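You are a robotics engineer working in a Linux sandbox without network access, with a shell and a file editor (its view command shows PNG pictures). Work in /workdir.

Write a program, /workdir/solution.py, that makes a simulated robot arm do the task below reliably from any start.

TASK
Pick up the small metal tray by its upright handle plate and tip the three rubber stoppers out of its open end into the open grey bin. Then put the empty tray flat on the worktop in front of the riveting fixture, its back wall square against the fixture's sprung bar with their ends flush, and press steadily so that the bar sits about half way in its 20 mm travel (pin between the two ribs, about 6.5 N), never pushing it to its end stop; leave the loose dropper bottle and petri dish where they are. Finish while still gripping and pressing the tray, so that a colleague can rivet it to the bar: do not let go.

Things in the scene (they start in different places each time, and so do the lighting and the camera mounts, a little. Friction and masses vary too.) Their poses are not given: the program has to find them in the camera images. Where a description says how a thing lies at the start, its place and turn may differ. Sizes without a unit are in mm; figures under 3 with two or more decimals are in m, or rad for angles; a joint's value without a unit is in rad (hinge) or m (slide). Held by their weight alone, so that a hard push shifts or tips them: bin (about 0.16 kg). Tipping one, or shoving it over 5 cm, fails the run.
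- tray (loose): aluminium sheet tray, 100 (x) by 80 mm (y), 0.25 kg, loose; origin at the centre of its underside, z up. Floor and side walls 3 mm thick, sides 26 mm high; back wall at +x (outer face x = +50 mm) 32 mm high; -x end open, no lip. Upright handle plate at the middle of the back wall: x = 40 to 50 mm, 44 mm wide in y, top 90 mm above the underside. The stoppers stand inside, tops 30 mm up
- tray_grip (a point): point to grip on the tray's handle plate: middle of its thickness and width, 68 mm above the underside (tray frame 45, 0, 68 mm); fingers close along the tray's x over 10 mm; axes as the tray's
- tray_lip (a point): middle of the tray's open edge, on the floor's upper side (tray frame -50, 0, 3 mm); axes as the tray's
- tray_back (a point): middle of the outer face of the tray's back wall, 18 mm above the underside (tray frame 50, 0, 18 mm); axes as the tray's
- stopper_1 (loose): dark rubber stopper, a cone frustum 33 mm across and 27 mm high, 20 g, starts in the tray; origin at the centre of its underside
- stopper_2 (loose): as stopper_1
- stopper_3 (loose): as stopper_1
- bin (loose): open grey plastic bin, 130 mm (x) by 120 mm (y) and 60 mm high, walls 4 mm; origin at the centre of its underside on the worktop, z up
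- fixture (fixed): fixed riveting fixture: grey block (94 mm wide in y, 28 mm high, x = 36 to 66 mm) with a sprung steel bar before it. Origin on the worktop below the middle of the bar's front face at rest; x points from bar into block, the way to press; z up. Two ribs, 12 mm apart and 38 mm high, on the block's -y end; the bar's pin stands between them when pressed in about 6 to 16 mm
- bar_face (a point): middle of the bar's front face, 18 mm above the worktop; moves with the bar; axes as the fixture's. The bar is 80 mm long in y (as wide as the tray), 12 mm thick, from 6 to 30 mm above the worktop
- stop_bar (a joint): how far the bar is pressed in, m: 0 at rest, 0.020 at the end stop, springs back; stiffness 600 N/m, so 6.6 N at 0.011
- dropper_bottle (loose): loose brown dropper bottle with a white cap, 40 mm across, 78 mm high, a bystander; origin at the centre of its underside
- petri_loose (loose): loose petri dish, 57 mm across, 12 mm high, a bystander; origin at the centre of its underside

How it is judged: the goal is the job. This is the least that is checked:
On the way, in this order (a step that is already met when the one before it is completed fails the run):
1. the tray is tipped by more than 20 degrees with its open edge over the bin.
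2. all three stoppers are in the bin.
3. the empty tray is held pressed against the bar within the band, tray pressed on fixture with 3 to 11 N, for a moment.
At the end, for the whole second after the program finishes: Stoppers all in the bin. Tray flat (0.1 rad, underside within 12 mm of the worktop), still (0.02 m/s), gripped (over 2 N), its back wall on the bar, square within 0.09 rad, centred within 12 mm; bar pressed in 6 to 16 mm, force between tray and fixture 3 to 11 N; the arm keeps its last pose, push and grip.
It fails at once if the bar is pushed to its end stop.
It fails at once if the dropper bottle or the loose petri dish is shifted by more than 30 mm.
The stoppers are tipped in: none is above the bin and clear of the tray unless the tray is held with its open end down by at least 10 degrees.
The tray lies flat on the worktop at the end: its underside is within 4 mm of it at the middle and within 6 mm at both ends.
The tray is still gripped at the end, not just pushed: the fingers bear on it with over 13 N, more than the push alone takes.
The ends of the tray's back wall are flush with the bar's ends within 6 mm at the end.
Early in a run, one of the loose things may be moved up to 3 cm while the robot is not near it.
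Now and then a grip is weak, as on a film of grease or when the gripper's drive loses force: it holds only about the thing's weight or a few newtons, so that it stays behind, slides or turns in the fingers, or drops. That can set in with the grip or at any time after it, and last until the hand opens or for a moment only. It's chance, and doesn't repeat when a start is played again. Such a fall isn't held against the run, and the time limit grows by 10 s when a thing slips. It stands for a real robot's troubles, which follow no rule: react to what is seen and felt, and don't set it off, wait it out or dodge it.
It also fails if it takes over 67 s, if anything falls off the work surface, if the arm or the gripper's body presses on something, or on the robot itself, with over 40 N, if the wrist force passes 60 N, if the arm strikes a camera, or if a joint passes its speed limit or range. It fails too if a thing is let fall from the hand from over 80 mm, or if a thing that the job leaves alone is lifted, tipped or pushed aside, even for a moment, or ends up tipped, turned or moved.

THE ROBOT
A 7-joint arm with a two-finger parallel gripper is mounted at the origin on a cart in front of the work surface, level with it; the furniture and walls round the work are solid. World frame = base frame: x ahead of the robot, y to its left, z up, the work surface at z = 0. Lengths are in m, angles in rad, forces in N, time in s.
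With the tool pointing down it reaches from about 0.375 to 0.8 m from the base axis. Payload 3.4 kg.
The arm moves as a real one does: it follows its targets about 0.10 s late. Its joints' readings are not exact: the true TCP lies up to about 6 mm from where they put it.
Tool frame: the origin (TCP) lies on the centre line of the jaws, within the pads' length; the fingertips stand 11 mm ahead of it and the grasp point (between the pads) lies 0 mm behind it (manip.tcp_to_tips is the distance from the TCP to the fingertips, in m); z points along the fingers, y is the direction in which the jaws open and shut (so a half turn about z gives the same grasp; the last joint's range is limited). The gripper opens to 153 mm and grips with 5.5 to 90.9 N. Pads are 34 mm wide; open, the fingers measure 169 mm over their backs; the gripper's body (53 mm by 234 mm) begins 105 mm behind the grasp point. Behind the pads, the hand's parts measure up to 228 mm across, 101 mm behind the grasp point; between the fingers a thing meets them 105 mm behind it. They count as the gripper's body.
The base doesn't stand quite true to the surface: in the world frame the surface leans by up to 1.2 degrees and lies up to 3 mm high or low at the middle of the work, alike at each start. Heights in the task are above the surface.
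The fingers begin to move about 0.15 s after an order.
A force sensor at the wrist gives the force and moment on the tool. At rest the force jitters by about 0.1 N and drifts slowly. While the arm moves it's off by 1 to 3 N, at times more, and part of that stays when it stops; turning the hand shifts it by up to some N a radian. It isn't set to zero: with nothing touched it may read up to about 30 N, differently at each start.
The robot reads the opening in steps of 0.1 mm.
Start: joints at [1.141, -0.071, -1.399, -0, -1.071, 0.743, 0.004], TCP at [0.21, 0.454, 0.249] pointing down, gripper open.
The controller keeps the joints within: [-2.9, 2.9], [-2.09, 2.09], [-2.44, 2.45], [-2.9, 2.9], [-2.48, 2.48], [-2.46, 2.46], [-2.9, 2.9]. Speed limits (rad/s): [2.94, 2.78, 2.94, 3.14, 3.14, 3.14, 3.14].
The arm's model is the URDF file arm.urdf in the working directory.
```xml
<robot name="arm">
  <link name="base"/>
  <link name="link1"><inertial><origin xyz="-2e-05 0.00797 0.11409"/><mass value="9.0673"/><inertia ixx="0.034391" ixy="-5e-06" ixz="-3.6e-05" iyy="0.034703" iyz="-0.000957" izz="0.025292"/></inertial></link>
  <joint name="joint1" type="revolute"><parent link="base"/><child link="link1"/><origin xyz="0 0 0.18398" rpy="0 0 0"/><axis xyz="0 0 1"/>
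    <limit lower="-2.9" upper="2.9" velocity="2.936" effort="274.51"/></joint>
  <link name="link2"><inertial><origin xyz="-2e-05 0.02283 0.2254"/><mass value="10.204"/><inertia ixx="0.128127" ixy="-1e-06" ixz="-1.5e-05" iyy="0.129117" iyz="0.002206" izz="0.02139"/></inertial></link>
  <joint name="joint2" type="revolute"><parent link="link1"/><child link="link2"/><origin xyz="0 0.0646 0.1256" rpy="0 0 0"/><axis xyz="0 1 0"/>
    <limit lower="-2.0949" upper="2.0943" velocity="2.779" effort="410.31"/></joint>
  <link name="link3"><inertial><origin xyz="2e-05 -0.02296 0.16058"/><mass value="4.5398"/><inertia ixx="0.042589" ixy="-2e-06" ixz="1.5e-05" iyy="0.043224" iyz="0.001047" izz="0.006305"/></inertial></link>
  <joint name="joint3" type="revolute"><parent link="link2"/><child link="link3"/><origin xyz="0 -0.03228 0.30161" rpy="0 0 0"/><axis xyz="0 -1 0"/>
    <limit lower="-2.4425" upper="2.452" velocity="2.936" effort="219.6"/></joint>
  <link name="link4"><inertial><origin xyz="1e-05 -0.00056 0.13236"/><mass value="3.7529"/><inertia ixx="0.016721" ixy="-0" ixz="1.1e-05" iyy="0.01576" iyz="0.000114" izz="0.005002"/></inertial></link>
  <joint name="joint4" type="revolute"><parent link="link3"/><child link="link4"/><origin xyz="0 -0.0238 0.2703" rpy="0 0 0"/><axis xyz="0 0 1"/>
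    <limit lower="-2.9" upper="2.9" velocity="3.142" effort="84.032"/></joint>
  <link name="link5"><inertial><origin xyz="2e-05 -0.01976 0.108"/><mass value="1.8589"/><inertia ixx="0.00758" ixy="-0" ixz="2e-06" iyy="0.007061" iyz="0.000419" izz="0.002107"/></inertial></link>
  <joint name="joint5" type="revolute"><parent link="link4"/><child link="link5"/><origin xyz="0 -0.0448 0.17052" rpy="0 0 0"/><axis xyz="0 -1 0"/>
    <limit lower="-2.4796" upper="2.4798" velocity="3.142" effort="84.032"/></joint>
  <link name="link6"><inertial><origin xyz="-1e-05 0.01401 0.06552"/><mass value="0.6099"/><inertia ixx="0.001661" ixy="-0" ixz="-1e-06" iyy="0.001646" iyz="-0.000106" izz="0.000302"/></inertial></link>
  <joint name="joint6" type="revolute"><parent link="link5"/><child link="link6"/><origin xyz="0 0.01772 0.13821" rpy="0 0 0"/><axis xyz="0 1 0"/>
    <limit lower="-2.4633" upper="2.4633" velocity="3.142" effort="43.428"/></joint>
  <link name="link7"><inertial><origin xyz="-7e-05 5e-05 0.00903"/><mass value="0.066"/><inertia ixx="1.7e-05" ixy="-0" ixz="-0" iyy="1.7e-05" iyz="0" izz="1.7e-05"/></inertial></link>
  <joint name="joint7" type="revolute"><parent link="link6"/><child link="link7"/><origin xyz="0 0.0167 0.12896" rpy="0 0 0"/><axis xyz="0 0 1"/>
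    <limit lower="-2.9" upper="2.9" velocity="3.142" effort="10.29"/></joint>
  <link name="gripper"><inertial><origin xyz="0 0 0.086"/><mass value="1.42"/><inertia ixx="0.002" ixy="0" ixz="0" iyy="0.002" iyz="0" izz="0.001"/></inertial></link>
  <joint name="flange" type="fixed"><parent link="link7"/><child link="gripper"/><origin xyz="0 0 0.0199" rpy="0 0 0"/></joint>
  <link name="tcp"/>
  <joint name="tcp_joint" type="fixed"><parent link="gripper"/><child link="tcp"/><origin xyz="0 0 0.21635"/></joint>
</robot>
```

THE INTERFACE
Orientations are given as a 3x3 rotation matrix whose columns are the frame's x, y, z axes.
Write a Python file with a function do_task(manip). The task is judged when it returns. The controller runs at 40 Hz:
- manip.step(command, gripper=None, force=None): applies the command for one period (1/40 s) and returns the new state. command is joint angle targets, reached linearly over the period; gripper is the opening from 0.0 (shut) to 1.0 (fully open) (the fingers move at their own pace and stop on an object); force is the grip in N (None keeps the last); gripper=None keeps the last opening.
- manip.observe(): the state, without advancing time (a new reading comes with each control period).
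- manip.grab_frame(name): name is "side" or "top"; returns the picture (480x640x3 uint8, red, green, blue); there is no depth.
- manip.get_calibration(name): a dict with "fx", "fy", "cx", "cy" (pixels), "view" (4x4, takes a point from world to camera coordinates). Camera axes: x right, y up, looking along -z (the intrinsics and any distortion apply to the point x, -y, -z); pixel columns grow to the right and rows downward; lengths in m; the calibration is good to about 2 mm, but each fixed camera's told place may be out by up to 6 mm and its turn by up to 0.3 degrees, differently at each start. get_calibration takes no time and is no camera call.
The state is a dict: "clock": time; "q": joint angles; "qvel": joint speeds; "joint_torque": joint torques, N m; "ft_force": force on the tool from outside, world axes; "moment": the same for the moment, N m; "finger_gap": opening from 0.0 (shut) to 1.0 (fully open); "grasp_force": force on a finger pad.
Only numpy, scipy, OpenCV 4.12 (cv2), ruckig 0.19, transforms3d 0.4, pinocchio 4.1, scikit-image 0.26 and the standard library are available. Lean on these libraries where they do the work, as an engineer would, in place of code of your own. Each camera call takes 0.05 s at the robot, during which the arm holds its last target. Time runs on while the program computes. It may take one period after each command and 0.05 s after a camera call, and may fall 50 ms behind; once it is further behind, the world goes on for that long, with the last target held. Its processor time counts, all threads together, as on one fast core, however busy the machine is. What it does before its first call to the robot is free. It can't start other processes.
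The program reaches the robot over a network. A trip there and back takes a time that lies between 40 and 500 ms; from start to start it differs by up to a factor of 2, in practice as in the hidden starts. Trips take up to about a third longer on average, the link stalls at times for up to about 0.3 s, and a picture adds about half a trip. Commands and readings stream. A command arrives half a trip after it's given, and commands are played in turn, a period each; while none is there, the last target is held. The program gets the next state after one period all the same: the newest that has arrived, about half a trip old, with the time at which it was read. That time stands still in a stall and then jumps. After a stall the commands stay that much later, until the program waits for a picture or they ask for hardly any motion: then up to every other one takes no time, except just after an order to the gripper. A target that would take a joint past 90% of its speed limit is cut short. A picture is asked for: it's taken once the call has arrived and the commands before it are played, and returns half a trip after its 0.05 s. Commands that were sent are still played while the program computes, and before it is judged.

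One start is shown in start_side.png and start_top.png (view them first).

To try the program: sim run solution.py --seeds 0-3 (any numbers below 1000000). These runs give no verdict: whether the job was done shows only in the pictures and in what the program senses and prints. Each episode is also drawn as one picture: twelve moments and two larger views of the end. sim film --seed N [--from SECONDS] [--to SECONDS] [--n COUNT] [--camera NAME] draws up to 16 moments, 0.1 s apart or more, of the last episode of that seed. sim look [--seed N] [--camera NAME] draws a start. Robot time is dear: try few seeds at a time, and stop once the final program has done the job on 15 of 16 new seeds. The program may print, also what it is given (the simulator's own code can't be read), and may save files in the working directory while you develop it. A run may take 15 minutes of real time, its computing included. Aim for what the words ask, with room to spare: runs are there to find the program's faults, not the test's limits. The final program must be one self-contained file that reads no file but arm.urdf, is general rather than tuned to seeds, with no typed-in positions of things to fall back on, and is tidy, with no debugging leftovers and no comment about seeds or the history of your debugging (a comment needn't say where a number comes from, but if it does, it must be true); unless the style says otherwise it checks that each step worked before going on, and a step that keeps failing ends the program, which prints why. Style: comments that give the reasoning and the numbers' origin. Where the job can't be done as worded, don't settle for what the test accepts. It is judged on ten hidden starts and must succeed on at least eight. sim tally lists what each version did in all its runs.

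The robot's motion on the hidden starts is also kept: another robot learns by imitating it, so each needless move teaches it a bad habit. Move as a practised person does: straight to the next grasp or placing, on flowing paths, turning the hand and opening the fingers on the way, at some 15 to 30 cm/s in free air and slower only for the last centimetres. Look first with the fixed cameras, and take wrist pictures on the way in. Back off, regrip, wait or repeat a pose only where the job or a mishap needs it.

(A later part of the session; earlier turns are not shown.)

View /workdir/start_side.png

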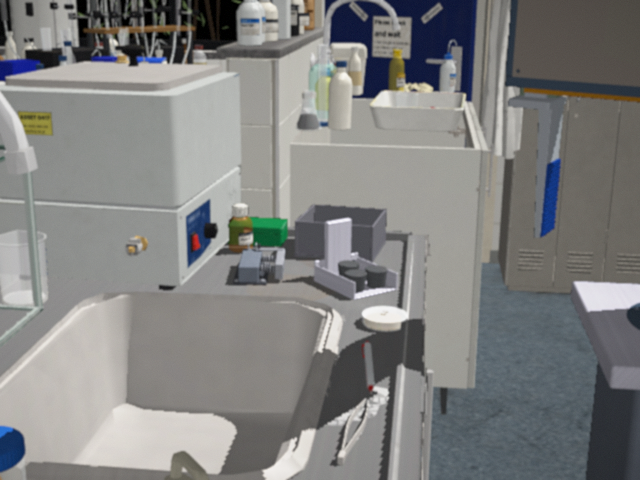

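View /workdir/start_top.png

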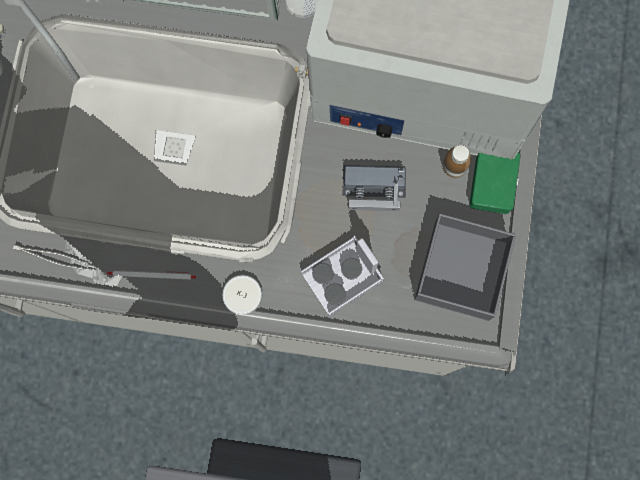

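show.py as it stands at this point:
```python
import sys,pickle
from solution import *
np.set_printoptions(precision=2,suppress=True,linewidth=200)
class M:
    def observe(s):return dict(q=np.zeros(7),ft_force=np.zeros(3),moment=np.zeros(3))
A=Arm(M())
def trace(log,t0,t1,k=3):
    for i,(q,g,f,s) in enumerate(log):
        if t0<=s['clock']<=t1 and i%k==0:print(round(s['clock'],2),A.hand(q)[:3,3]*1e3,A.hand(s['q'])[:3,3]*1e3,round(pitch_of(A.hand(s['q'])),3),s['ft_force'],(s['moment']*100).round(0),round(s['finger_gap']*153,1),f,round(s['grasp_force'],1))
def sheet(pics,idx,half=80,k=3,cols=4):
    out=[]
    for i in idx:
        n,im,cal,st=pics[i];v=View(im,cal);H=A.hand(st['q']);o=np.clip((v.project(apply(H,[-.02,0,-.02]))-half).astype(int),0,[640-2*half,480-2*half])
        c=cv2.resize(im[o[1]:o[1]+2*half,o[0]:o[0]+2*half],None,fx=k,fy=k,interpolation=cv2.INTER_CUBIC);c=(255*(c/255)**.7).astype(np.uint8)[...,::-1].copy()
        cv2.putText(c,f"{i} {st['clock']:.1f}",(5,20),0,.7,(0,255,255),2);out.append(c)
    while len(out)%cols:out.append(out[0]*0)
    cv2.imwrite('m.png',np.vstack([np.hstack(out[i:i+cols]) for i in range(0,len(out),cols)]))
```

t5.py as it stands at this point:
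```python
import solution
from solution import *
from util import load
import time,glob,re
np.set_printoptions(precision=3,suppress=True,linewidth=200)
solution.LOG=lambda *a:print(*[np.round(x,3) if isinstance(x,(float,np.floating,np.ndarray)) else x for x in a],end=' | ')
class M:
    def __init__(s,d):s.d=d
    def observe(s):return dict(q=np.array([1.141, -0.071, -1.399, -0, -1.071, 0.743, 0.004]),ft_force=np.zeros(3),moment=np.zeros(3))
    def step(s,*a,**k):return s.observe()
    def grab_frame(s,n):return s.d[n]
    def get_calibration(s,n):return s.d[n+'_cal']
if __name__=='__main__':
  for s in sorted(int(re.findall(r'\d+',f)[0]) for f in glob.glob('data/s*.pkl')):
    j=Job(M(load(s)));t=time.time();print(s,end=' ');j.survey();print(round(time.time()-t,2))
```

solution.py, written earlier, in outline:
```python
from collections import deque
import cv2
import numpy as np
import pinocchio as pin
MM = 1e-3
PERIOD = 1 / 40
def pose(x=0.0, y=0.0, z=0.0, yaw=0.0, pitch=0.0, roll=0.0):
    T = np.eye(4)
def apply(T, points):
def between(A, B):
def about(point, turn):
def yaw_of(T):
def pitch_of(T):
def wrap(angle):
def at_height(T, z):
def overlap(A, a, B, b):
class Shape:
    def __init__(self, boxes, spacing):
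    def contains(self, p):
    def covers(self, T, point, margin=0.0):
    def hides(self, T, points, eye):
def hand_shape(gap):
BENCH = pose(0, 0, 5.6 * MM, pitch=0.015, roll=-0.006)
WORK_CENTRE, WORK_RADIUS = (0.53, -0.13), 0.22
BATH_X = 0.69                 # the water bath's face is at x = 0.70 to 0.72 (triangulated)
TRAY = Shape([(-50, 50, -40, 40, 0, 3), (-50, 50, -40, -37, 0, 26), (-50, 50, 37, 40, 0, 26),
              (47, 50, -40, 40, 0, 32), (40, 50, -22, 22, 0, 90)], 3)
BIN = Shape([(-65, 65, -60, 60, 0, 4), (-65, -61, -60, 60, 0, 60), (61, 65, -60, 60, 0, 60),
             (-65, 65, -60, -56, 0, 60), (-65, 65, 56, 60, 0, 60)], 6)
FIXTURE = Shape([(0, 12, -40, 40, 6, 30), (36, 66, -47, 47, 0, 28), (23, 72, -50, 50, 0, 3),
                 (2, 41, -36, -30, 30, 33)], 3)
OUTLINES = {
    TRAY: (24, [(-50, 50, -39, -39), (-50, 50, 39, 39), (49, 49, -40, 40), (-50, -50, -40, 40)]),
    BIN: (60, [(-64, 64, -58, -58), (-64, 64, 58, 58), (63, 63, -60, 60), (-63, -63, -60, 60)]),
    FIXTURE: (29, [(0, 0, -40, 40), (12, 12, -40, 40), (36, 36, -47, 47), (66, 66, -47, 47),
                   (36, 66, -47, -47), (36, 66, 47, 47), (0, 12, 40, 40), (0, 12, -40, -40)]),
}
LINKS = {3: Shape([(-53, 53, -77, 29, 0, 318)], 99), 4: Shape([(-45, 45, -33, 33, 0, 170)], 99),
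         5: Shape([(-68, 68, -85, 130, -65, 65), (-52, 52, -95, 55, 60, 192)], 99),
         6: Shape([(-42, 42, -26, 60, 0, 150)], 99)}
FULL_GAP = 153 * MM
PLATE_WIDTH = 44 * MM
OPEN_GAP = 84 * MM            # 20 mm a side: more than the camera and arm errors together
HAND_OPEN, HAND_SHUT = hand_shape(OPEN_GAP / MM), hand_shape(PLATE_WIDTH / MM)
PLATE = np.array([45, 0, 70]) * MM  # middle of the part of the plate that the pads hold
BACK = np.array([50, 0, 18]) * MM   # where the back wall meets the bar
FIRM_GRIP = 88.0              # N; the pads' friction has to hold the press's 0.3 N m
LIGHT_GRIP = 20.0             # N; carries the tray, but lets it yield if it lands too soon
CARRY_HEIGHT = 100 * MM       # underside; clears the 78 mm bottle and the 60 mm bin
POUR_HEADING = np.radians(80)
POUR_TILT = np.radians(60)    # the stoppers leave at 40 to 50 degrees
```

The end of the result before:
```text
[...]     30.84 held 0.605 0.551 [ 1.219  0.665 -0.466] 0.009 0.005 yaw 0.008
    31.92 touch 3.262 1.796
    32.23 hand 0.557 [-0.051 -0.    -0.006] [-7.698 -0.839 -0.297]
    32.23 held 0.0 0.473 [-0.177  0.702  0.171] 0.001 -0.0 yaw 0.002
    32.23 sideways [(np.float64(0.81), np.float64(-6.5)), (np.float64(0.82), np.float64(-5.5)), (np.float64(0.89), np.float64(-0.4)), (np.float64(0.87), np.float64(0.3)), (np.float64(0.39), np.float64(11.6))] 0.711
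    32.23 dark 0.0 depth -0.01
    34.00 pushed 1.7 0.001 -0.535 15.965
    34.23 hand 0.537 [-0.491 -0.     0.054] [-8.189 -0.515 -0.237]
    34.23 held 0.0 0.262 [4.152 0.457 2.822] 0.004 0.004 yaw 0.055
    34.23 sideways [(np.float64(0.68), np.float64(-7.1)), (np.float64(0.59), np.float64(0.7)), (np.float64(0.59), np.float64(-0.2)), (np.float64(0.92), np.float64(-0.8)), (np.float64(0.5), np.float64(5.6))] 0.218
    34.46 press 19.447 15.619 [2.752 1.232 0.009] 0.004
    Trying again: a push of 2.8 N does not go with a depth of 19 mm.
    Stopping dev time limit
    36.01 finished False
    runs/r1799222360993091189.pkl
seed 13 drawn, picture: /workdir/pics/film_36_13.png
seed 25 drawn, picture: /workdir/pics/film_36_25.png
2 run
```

```bash
cd /workdir; cat > t14.py <<'E'
from show import *
import solution,glob,t1
from t5 import M as MM_
solution.LOG=lambda *a:None
log,pics,L=pickle.load(open('runs/r1799222360993091189.pkl','rb'));print([(i,p[0],round(p[3]['clock'],1)) for i,p in enumerate(pics)])
j=Job(MM_({'top':pics[0][1],'top_cal':pics[0][2],'side':pics[1][1],'side_cal':pics[1][2]}));j.survey();out=[]
trace(log,23.4,24.6,3);trace(log,31.5,34.3,6)
off=np.array([-7.9,-4,-.3])*MM
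for i in(7,9,11,1,2,3):
        n,im,cal,st=pics[i];v=View(im,cal,j.side_shift*(n=='side'));H=pose(*off)@A.hand(st['q']);A.state=st
        o=np.clip((v.project(apply(H,[0,0,.07]) if n=='top' else j.bin[:3,3]+[0,0,.03])-105).astype(int),0,[430,270])
        c=cv2.resize(im[o[1]:o[1]+210,o[0]:o[0]+210],None,fx=3,fy=3,interpolation=cv2.INTER_CUBIC)
        for sh,T in(((HAND_SHUT,H),(TRAY,H@np.linalg.inv(pose(.045,0,.06)))) if n=='top' else ((BIN,j.bin),)):
            p=apply(T,sh.points);p=p[~np.any([s.hides(w,p,v.eye) for s,w in[(sh,T),(HAND_SHUT,H)]+A.links(off)*(n=='top')],0)]
            for u in (v.project(p)-o+.5)*3-.5:cv2.circle(c,tuple(np.rint(u).astype(int)),1,(255,0,0),-1)
        out.append(c[...,::-1])
cv2.imwrite('m.png',np.vstack([np.hstack(out[:3]),np.hstack(out[3:])]))
E
python t14.py
```

View /workdir/m.png

```text
[(0, 'top', 0.1), (1, 'side', 0.2), (2, 'side', 3.4), (3, 'side', 5.5), (4, 'side', 9.3), (5, 'top', 9.4), (6, 'side', 13.4), (7, 'top', 13.6), (8, 'side', 15.3), (9, 'top', 15.4), (10, 'side', 16.2), (11, 'top', 16.4), (12, 'side', 17.2), (13, 'top', 17.3), (14, 'top', 20.5), (15, 'side', 20.6), (16, 'side', 22.5), (17, 'top', 26.9), (18, 'side', 27.1), (19, 'side', 28.9), (20, 'side', 30.8), (21, 'side', 32.1), (22, 'top', 32.2), (23, 'side', 34.1), (24, 'top', 34.2)]
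23.44 [ 553.807 -112.075   75.085] [ 553.322 -111.99    74.3  ] 0.002 [ 0.668 -4.702  0.81 ] [11. -1. -1.] 84.0 88.0 0.0
23.51 [ 553.807 -112.075   75.085] [ 554.041 -112.129   75.069] -0.0 [ 0.523 -4.66   0.686] [11. -3. -2.] 79.2 88.0 0.0
23.59 [ 553.807 -112.075   75.085] [ 554.324 -112.192   75.499] -0.001 [ 0.299 -4.8    0.711] [12. -1. -2.] 63.5 88.0 0.0
23.67 [ 553.807 -112.075   75.085] [ 554.366 -112.204   75.592] -0.001 [ 0.386 -4.611  0.525] [11. -1. -2.] 47.2 88.0 0.0
23.74 [ 553.807 -112.075   75.112] [ 554.467 -112.156   75.583] -0.001 [ 0.409 -4.522 -0.737] [15. -3. -2.] 43.3 88.0 87.9
23.82 [ 553.807 -112.075   76.348] [ 554.471 -112.168   75.554] -0.001 [ 0.735 -4.798  0.339] [ 15. -14.  -2.] 43.3 88.0 87.9
23.88 [ 553.802 -112.074   81.792] [ 554.459 -112.171   75.578] -0.001 [ 0.363 -5.341 -1.485] [ 2. -3. -2.] 43.3 88.0 88.0
23.97 [ 553.796 -112.073   91.21 ] [ 553.713 -112.03    76.731] 0.0 [ 0.7   -4.795 -2.38 ] [ 5. -7.  2.] 43.9 88.0 18.0
24.04 [ 553.802 -112.074   99.391] [ 551.832 -111.726   82.017] 0.005 [-0.443 -4.018 -2.969] [ 5.  5. -0.] 43.9 88.0 16.9
24.12 [ 553.803 -112.074  101.031] [ 552.384 -111.916   91.93 ] 0.003 [-0.193 -4.756 -1.551] [12.  8. -2.] 43.8 8.0 16.8
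24.19 [ 553.803 -112.074  100.918] [ 555.828 -112.648  101.483] -0.005 [ 0.278 -4.831 -0.405] [ 11. -12.  -1.] 43.9 8.0 8.0
24.27 [ 553.803 -112.074  100.078] [ 558.065 -113.107  105.152] -0.011 [ 1.187 -5.243 -0.143] [  8. -17.  -1.] 43.9 8.0 8.0
24.34 [ 553.802 -112.074   97.828] [ 556.617 -112.818  103.895] -0.008 [ 0.427 -4.811 -1.493] [11. -4. -1.] 43.9 8.0 8.0
24.42 [ 553.801 -112.074   94.168] [ 554.039 -112.302  100.81 ] -0.001 [ 0.209 -4.642 -1.471] [12. -1. -1.] 43.9 8.0 8.0
24.49 [ 553.801 -112.074   89.781] [ 552.629 -111.996   96.968] 0.002 [-0.073 -5.104 -1.279] [13.  1. -1.] 43.9 8.0 8.0
24.57 [ 553.801 -112.074   85.285] [ 553.183 -112.059   92.731] 0.001 [ 1.698 -4.484  2.776] [ 29. -37.  -1.] 43.9 8.0 8.0
31.62 [ 550.855 -114.804   78.284] [ 549.739 -114.564   79.007] 0.003 [ 0.5   -4.361 -0.696] [ 9.  5. -3.] 43.3 88.0 88.0
31.77 [ 550.855 -114.804   77.057] [ 550.571 -114.7     78.523] 0.001 [-0.648 -2.835  4.866] [43. 32. -4.] 43.3 88.0 88.0
31.92 [ 550.854 -114.803   78.553] [ 551.036 -114.745   78.398] -0.001 [-0.715 -0.356  9.814] [110.  32.  -5.] 43.3 88.0 88.0
32.45 [ 553.403 -115.844   78.64 ] [ 551.136 -114.92    78.409] -0.001 [ 0.348 -4.635 -1.674] [12. -6. -0.] 43.3 88.0 88.0
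32.6 [ 558.491 -118.082   78.492] [ 553.641 -115.847   78.555] 0.0 [-0.429 -4.683 -1.403] [13. -2. -2.] 43.3 88.0 88.0
32.75 [ 563.623 -119.77    78.341] [ 559.718 -118.446   78.58 ] -0.002 [ 0.451 -5.158 -1.617] [10. -7. -1.] 43.3 88.0 88.0
32.9 [ 568.102 -120.137   78.209] [ 563.619 -119.922   78.311] 0.001 [-2.087 -2.016  3.704] [79. 58. -1.] 43.3 88.0 88.0
33.04 [ 570.394 -120.271   78.285] [ 567.967 -120.582   78.325] -0.0 [-1.662 -2.168  1.752] [81. 55. -2.] 43.3 88.0 88.0
33.2 [ 572.589 -120.398   78.318] [ 570.243 -120.627   78.238] -0.0 [-2.376 -4.037  1.449] [31. 67. -1.] 43.3 88.0 88.0
33.35 [ 573.929 -120.476   78.297] [ 572.406 -120.667   78.195] -0.001 [-2.355 -4.94   0.09 ] [ 7. 71. -1.] 43.3 88.0 88.0
33.5 [ 574.967 -120.538   78.229] [ 573.844 -120.674   78.16 ] -0.001 [-2.325 -5.632 -0.211] [-8. 75. -1.] 43.3 88.0 88.0
33.65 [ 575.745 -120.584   78.156] [ 574.868 -120.673   78.139] -0.001 [-2.61  -5.486 -0.129] [-11.  77.  -1.] 43.3 88.0 88.0
33.79 [ 576.274 -120.616   78.09 ] [ 575.695 -120.687   78.121] -0.001 [-2.526 -5.643  0.221] [-13.  77.  -0.] 43.3 88.0 88.0
33.95 [ 576.654 -120.639   78.029] [ 576.272 -120.696   78.085] -0.001 [-2.609 -5.643  0.394] [-12.  77.  -0.] 43.3 88.0 88.0
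```

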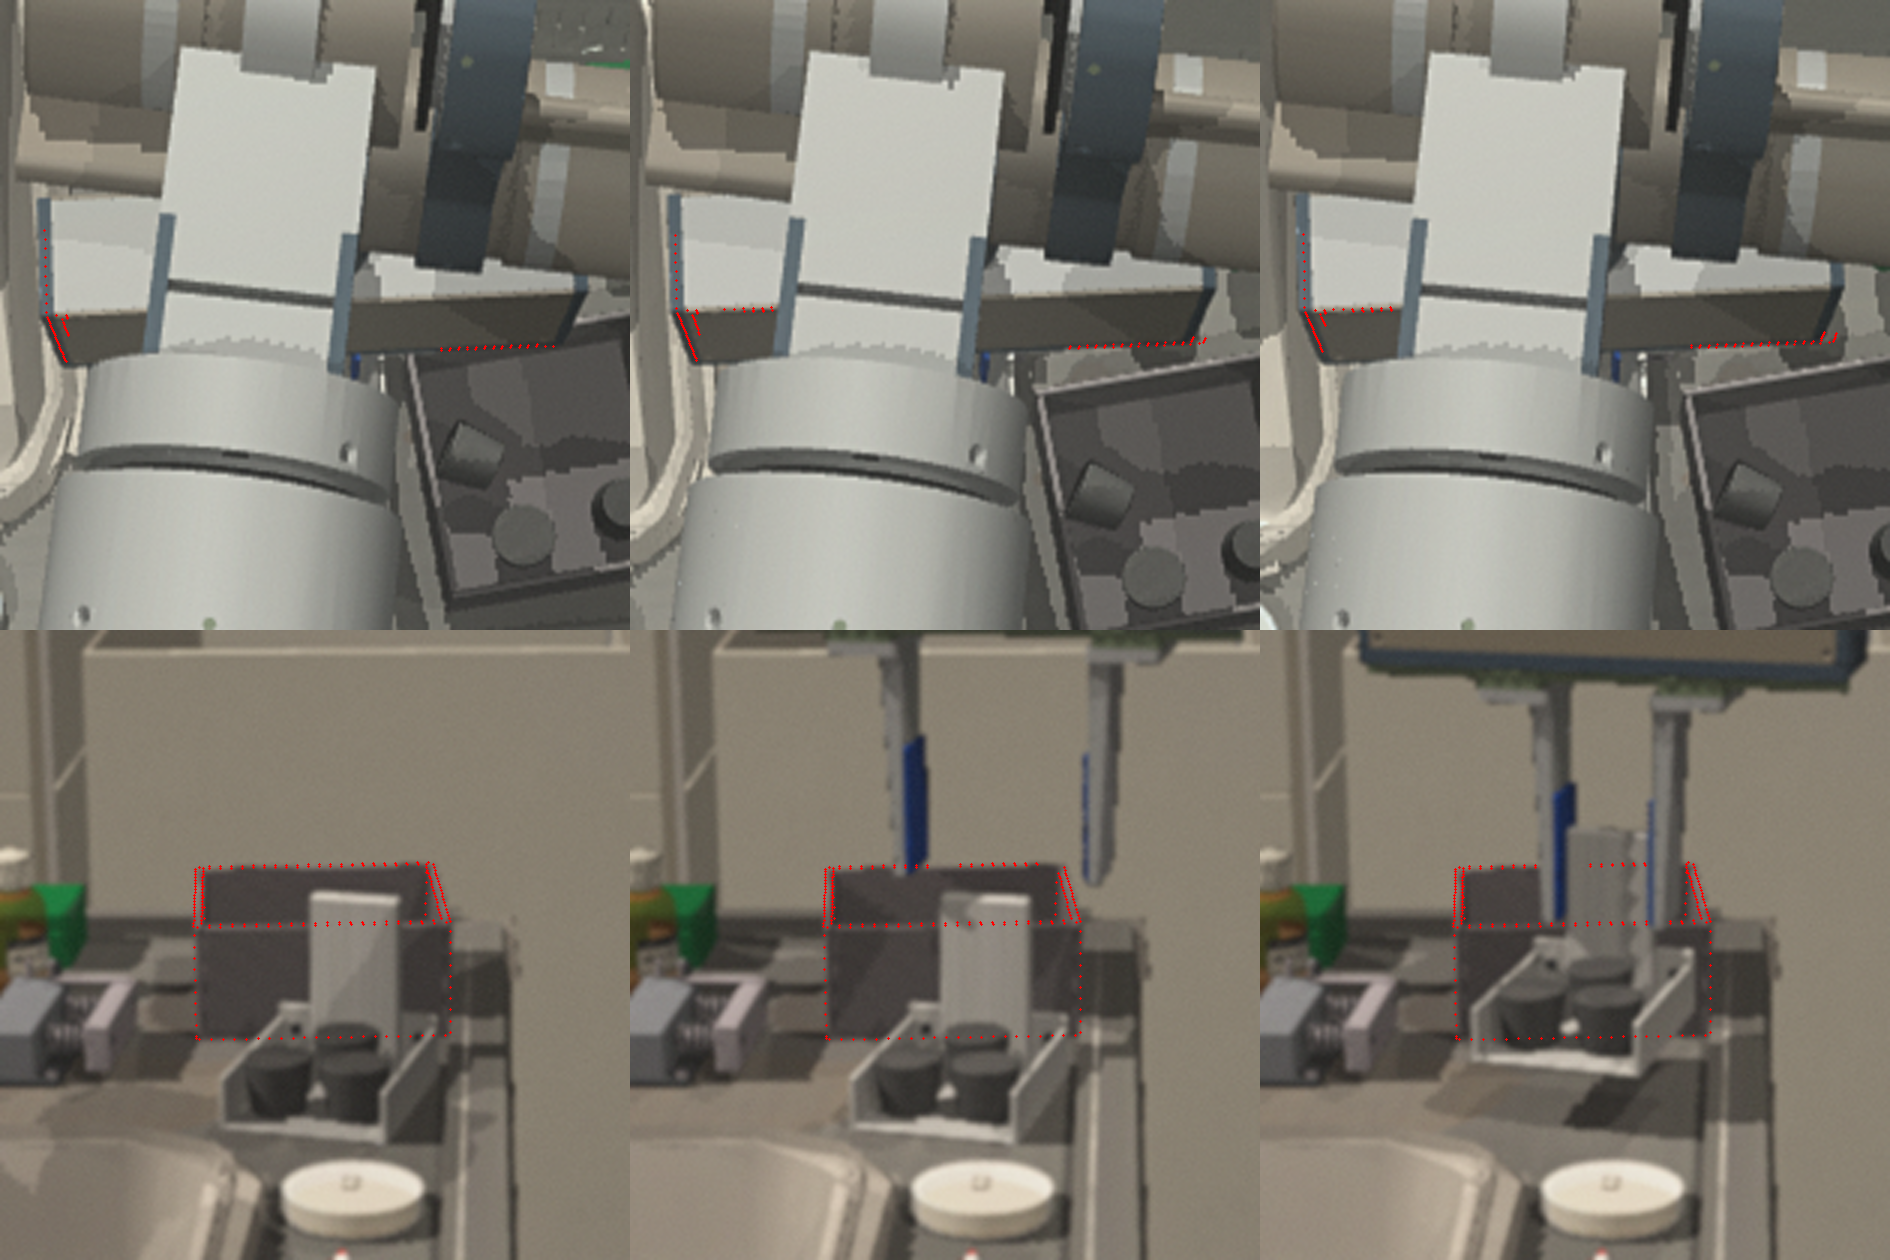

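```bash
cd /workdir; sim film --seed 25 --from 5.6 --to 9.4 --n 16 --camera side; python - <<'E'
from show import *
log,pics,L=pickle.load(open('runs/r1799222360993091189.pkl','rb'));trace(log,5.5,9.3,5)
E
```

```text
picture: /workdir/pics/part_0_25.png
5.57 [ 447.9  -102.18   90.28] [ 447.35 -102.     89.97] 0.0 [ 0.3  -4.86 -2.56] [ 5.  6. -6.] 43.3 88.0 88.0
5.69 [ 447.9  -102.18   92.81] [ 446.95 -101.9    89.45] 0.0 [ 0.65 -4.87 -2.26] [ 4.  1. -7.] 43.3 88.0 88.0
5.82 [ 447.9  -102.18  110.31] [ 445.68 -101.65   91.07] -0.0 [ 0.33 -5.01 -4.06] [ 2. -2. -6.] 43.3 88.0 88.0
5.93 [ 448.14 -102.26  140.26] [ 443.62 -101.3   104.64] -0.0 [-0.41 -3.86 -5.06] [ 3.  7. -6.] 43.3 88.0 88.0
6.07 [ 449.81 -102.83  157.76] [ 447.   -102.05  137.74] 0.0 [-0.83 -3.54 -2.56] [ 5.  5. -9.] 43.3 88.0 88.0
6.19 [ 452.92 -103.89  160.29] [ 453.6  -103.58  161.11] -0.001 [ 0.8  -3.46  0.24] [ 4. -4. -8.] 43.3 88.0 88.0
6.32 [ 456.27 -105.03  160.29] [ 456.22 -104.16  164.79] -0.004 [ 0.66 -4.73 -2.14] [ 4. -5. -6.] 43.3 88.0 88.0
6.44 [ 459.62 -106.17  160.29] [ 456.25 -104.31  162.01] -0.001 [ 0.31 -4.4  -2.4 ] [ 6.  2. -6.] 43.3 88.0 88.0
6.56 [ 462.97 -107.31  160.29] [ 459.1  -105.28  161.47] -0.0 [ 0.2  -4.72 -2.65] [ 5. -4. -6.] 43.3 88.0 88.0
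6.69 [ 466.32 -108.45  160.29] [ 463.02 -106.57  161.83] -0.001 [ 0.23 -5.6  -2.07] [ 7. -6. -4.] 43.3 88.0 88.0
6.82 [ 469.67 -109.59  160.29] [ 466.38 -107.7   161.88] -0.001 [ 0.02 -4.88 -2.38] [ 9. -7. -3.] 43.3 88.0 88.0
6.94 [ 473.02 -110.73  160.29] [ 469.7  -108.82  161.84] -0.001 [ 0.13 -4.91 -2.18] [10. -8. -1.] 43.3 88.0 88.0
7.07 [ 476.37 -111.87  160.29] [ 473.04 -109.95  161.84] -0.001 [ 0.16 -5.35 -2.93] [11. -7. -0.] 43.3 88.0 88.0
7.19 [ 479.72 -113.01  160.29] [ 476.39 -111.09  161.84] -0.001 [ 0.97 -4.77 -3.04] [13. -7.  2.] 43.3 88.0 88.0
7.32 [ 483.07 -114.15  160.29] [ 479.73 -112.21  161.85] -0.001 [ 0.82 -4.5  -1.93] [15. -6.  3.] 43.3 88.0 88.0
7.44 [ 486.41 -115.3   160.29] [ 483.06 -113.33  161.84] -0.001 [-0.   -5.11 -2.63] [15. -5.  5.] 43.3 88.0 88.0
7.56 [ 489.08 -117.32  160.8 ] [ 486.17 -114.49  161.85] -0.001 [ 0.29 -4.7  -1.92] [17. -6.  7.] 43.3 88.0 88.0
7.69 [ 489.48 -122.3   162.95] [ 489.25 -115.05  162.23] -0.017 [ 0.92 -4.38 -3.26] [20. -9.  9.] 43.3 88.0 88.0
7.82 [ 488.28 -129.69  165.83] [ 489.91 -117.19  164.33] -0.082 [ 0.29 -3.26 -2.21] [16. -0.  8.] 43.3 88.0 88.0
7.94 [ 486.8  -138.1   167.99] [ 489.41 -126.55  167.92] -0.182 [ 0.31 -4.89 -1.59] [-16.   2.   8.] 43.3 88.0 88.0
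8.07 [ 485.17 -147.33  169.21] [ 487.44 -137.63  170.26] -0.286 [ 0.71 -5.26 -2.01] [-43.  10.   8.] 43.3 88.0 88.0
8.19 [ 483.42 -157.28  170.44] [ 485.33 -147.33  171.28] -0.392 [ 0.32 -5.16 -2.25] [-64.  12.   8.] 43.3 88.0 88.0
8.32 [ 481.56 -167.82  173.62] [ 482.94 -156.97  172.16] -0.499 [ 1.18 -4.33 -1.8 ] [-85.  17.   9.] 43.3 88.0 88.0
8.44 [ 479.62 -178.83  177.47] [ 481.04 -167.44  174.78] -0.606 [ 0.11 -5.07 -2.23] [-101.   20.   10.] 43.3 88.0 88.0
8.56 [ 477.61 -190.21  180.25] [ 479.56 -177.97  178.44] -0.704 [ 0.54 -4.4  -2.4 ] [-113.   21.   10.] 43.3 88.0 87.8
8.69 [ 475.58 -201.75  181.8 ] [ 477.66 -190.34  181.62] -0.817 [ 0.71 -4.83 -0.49] [-129.   24.   12.] 43.3 88.0 88.0
8.82 [ 473.93 -211.11  182.39] [ 475.7  -202.    182.91] -0.922 [ 0.13 -5.14 -1.4 ] [-144.   26.   12.] 43.3 88.0 88.0
8.94 [ 473.33 -214.48  182.55] [ 474.05 -212.48  181.53] -1.007 [ 0.74 -5.74 -1.8 ] [-165.   31.   11.] 43.3 88.0 88.0
9.07 [ 473.3  -214.64  182.56] [ 472.88 -216.49  179.91] -1.043 [ 0.38 -5.79 -2.77] [-174.   34.   12.] 43.3 88.0 88.0
9.19 [ 473.3  -214.64  182.56] [ 472.88 -214.86  182.49] -1.046 [ 0.41 -4.71 -1.86] [-159.   30.   12.] 43.3 88.0 88.0
```

View /workdir/pics/part_0_25.png

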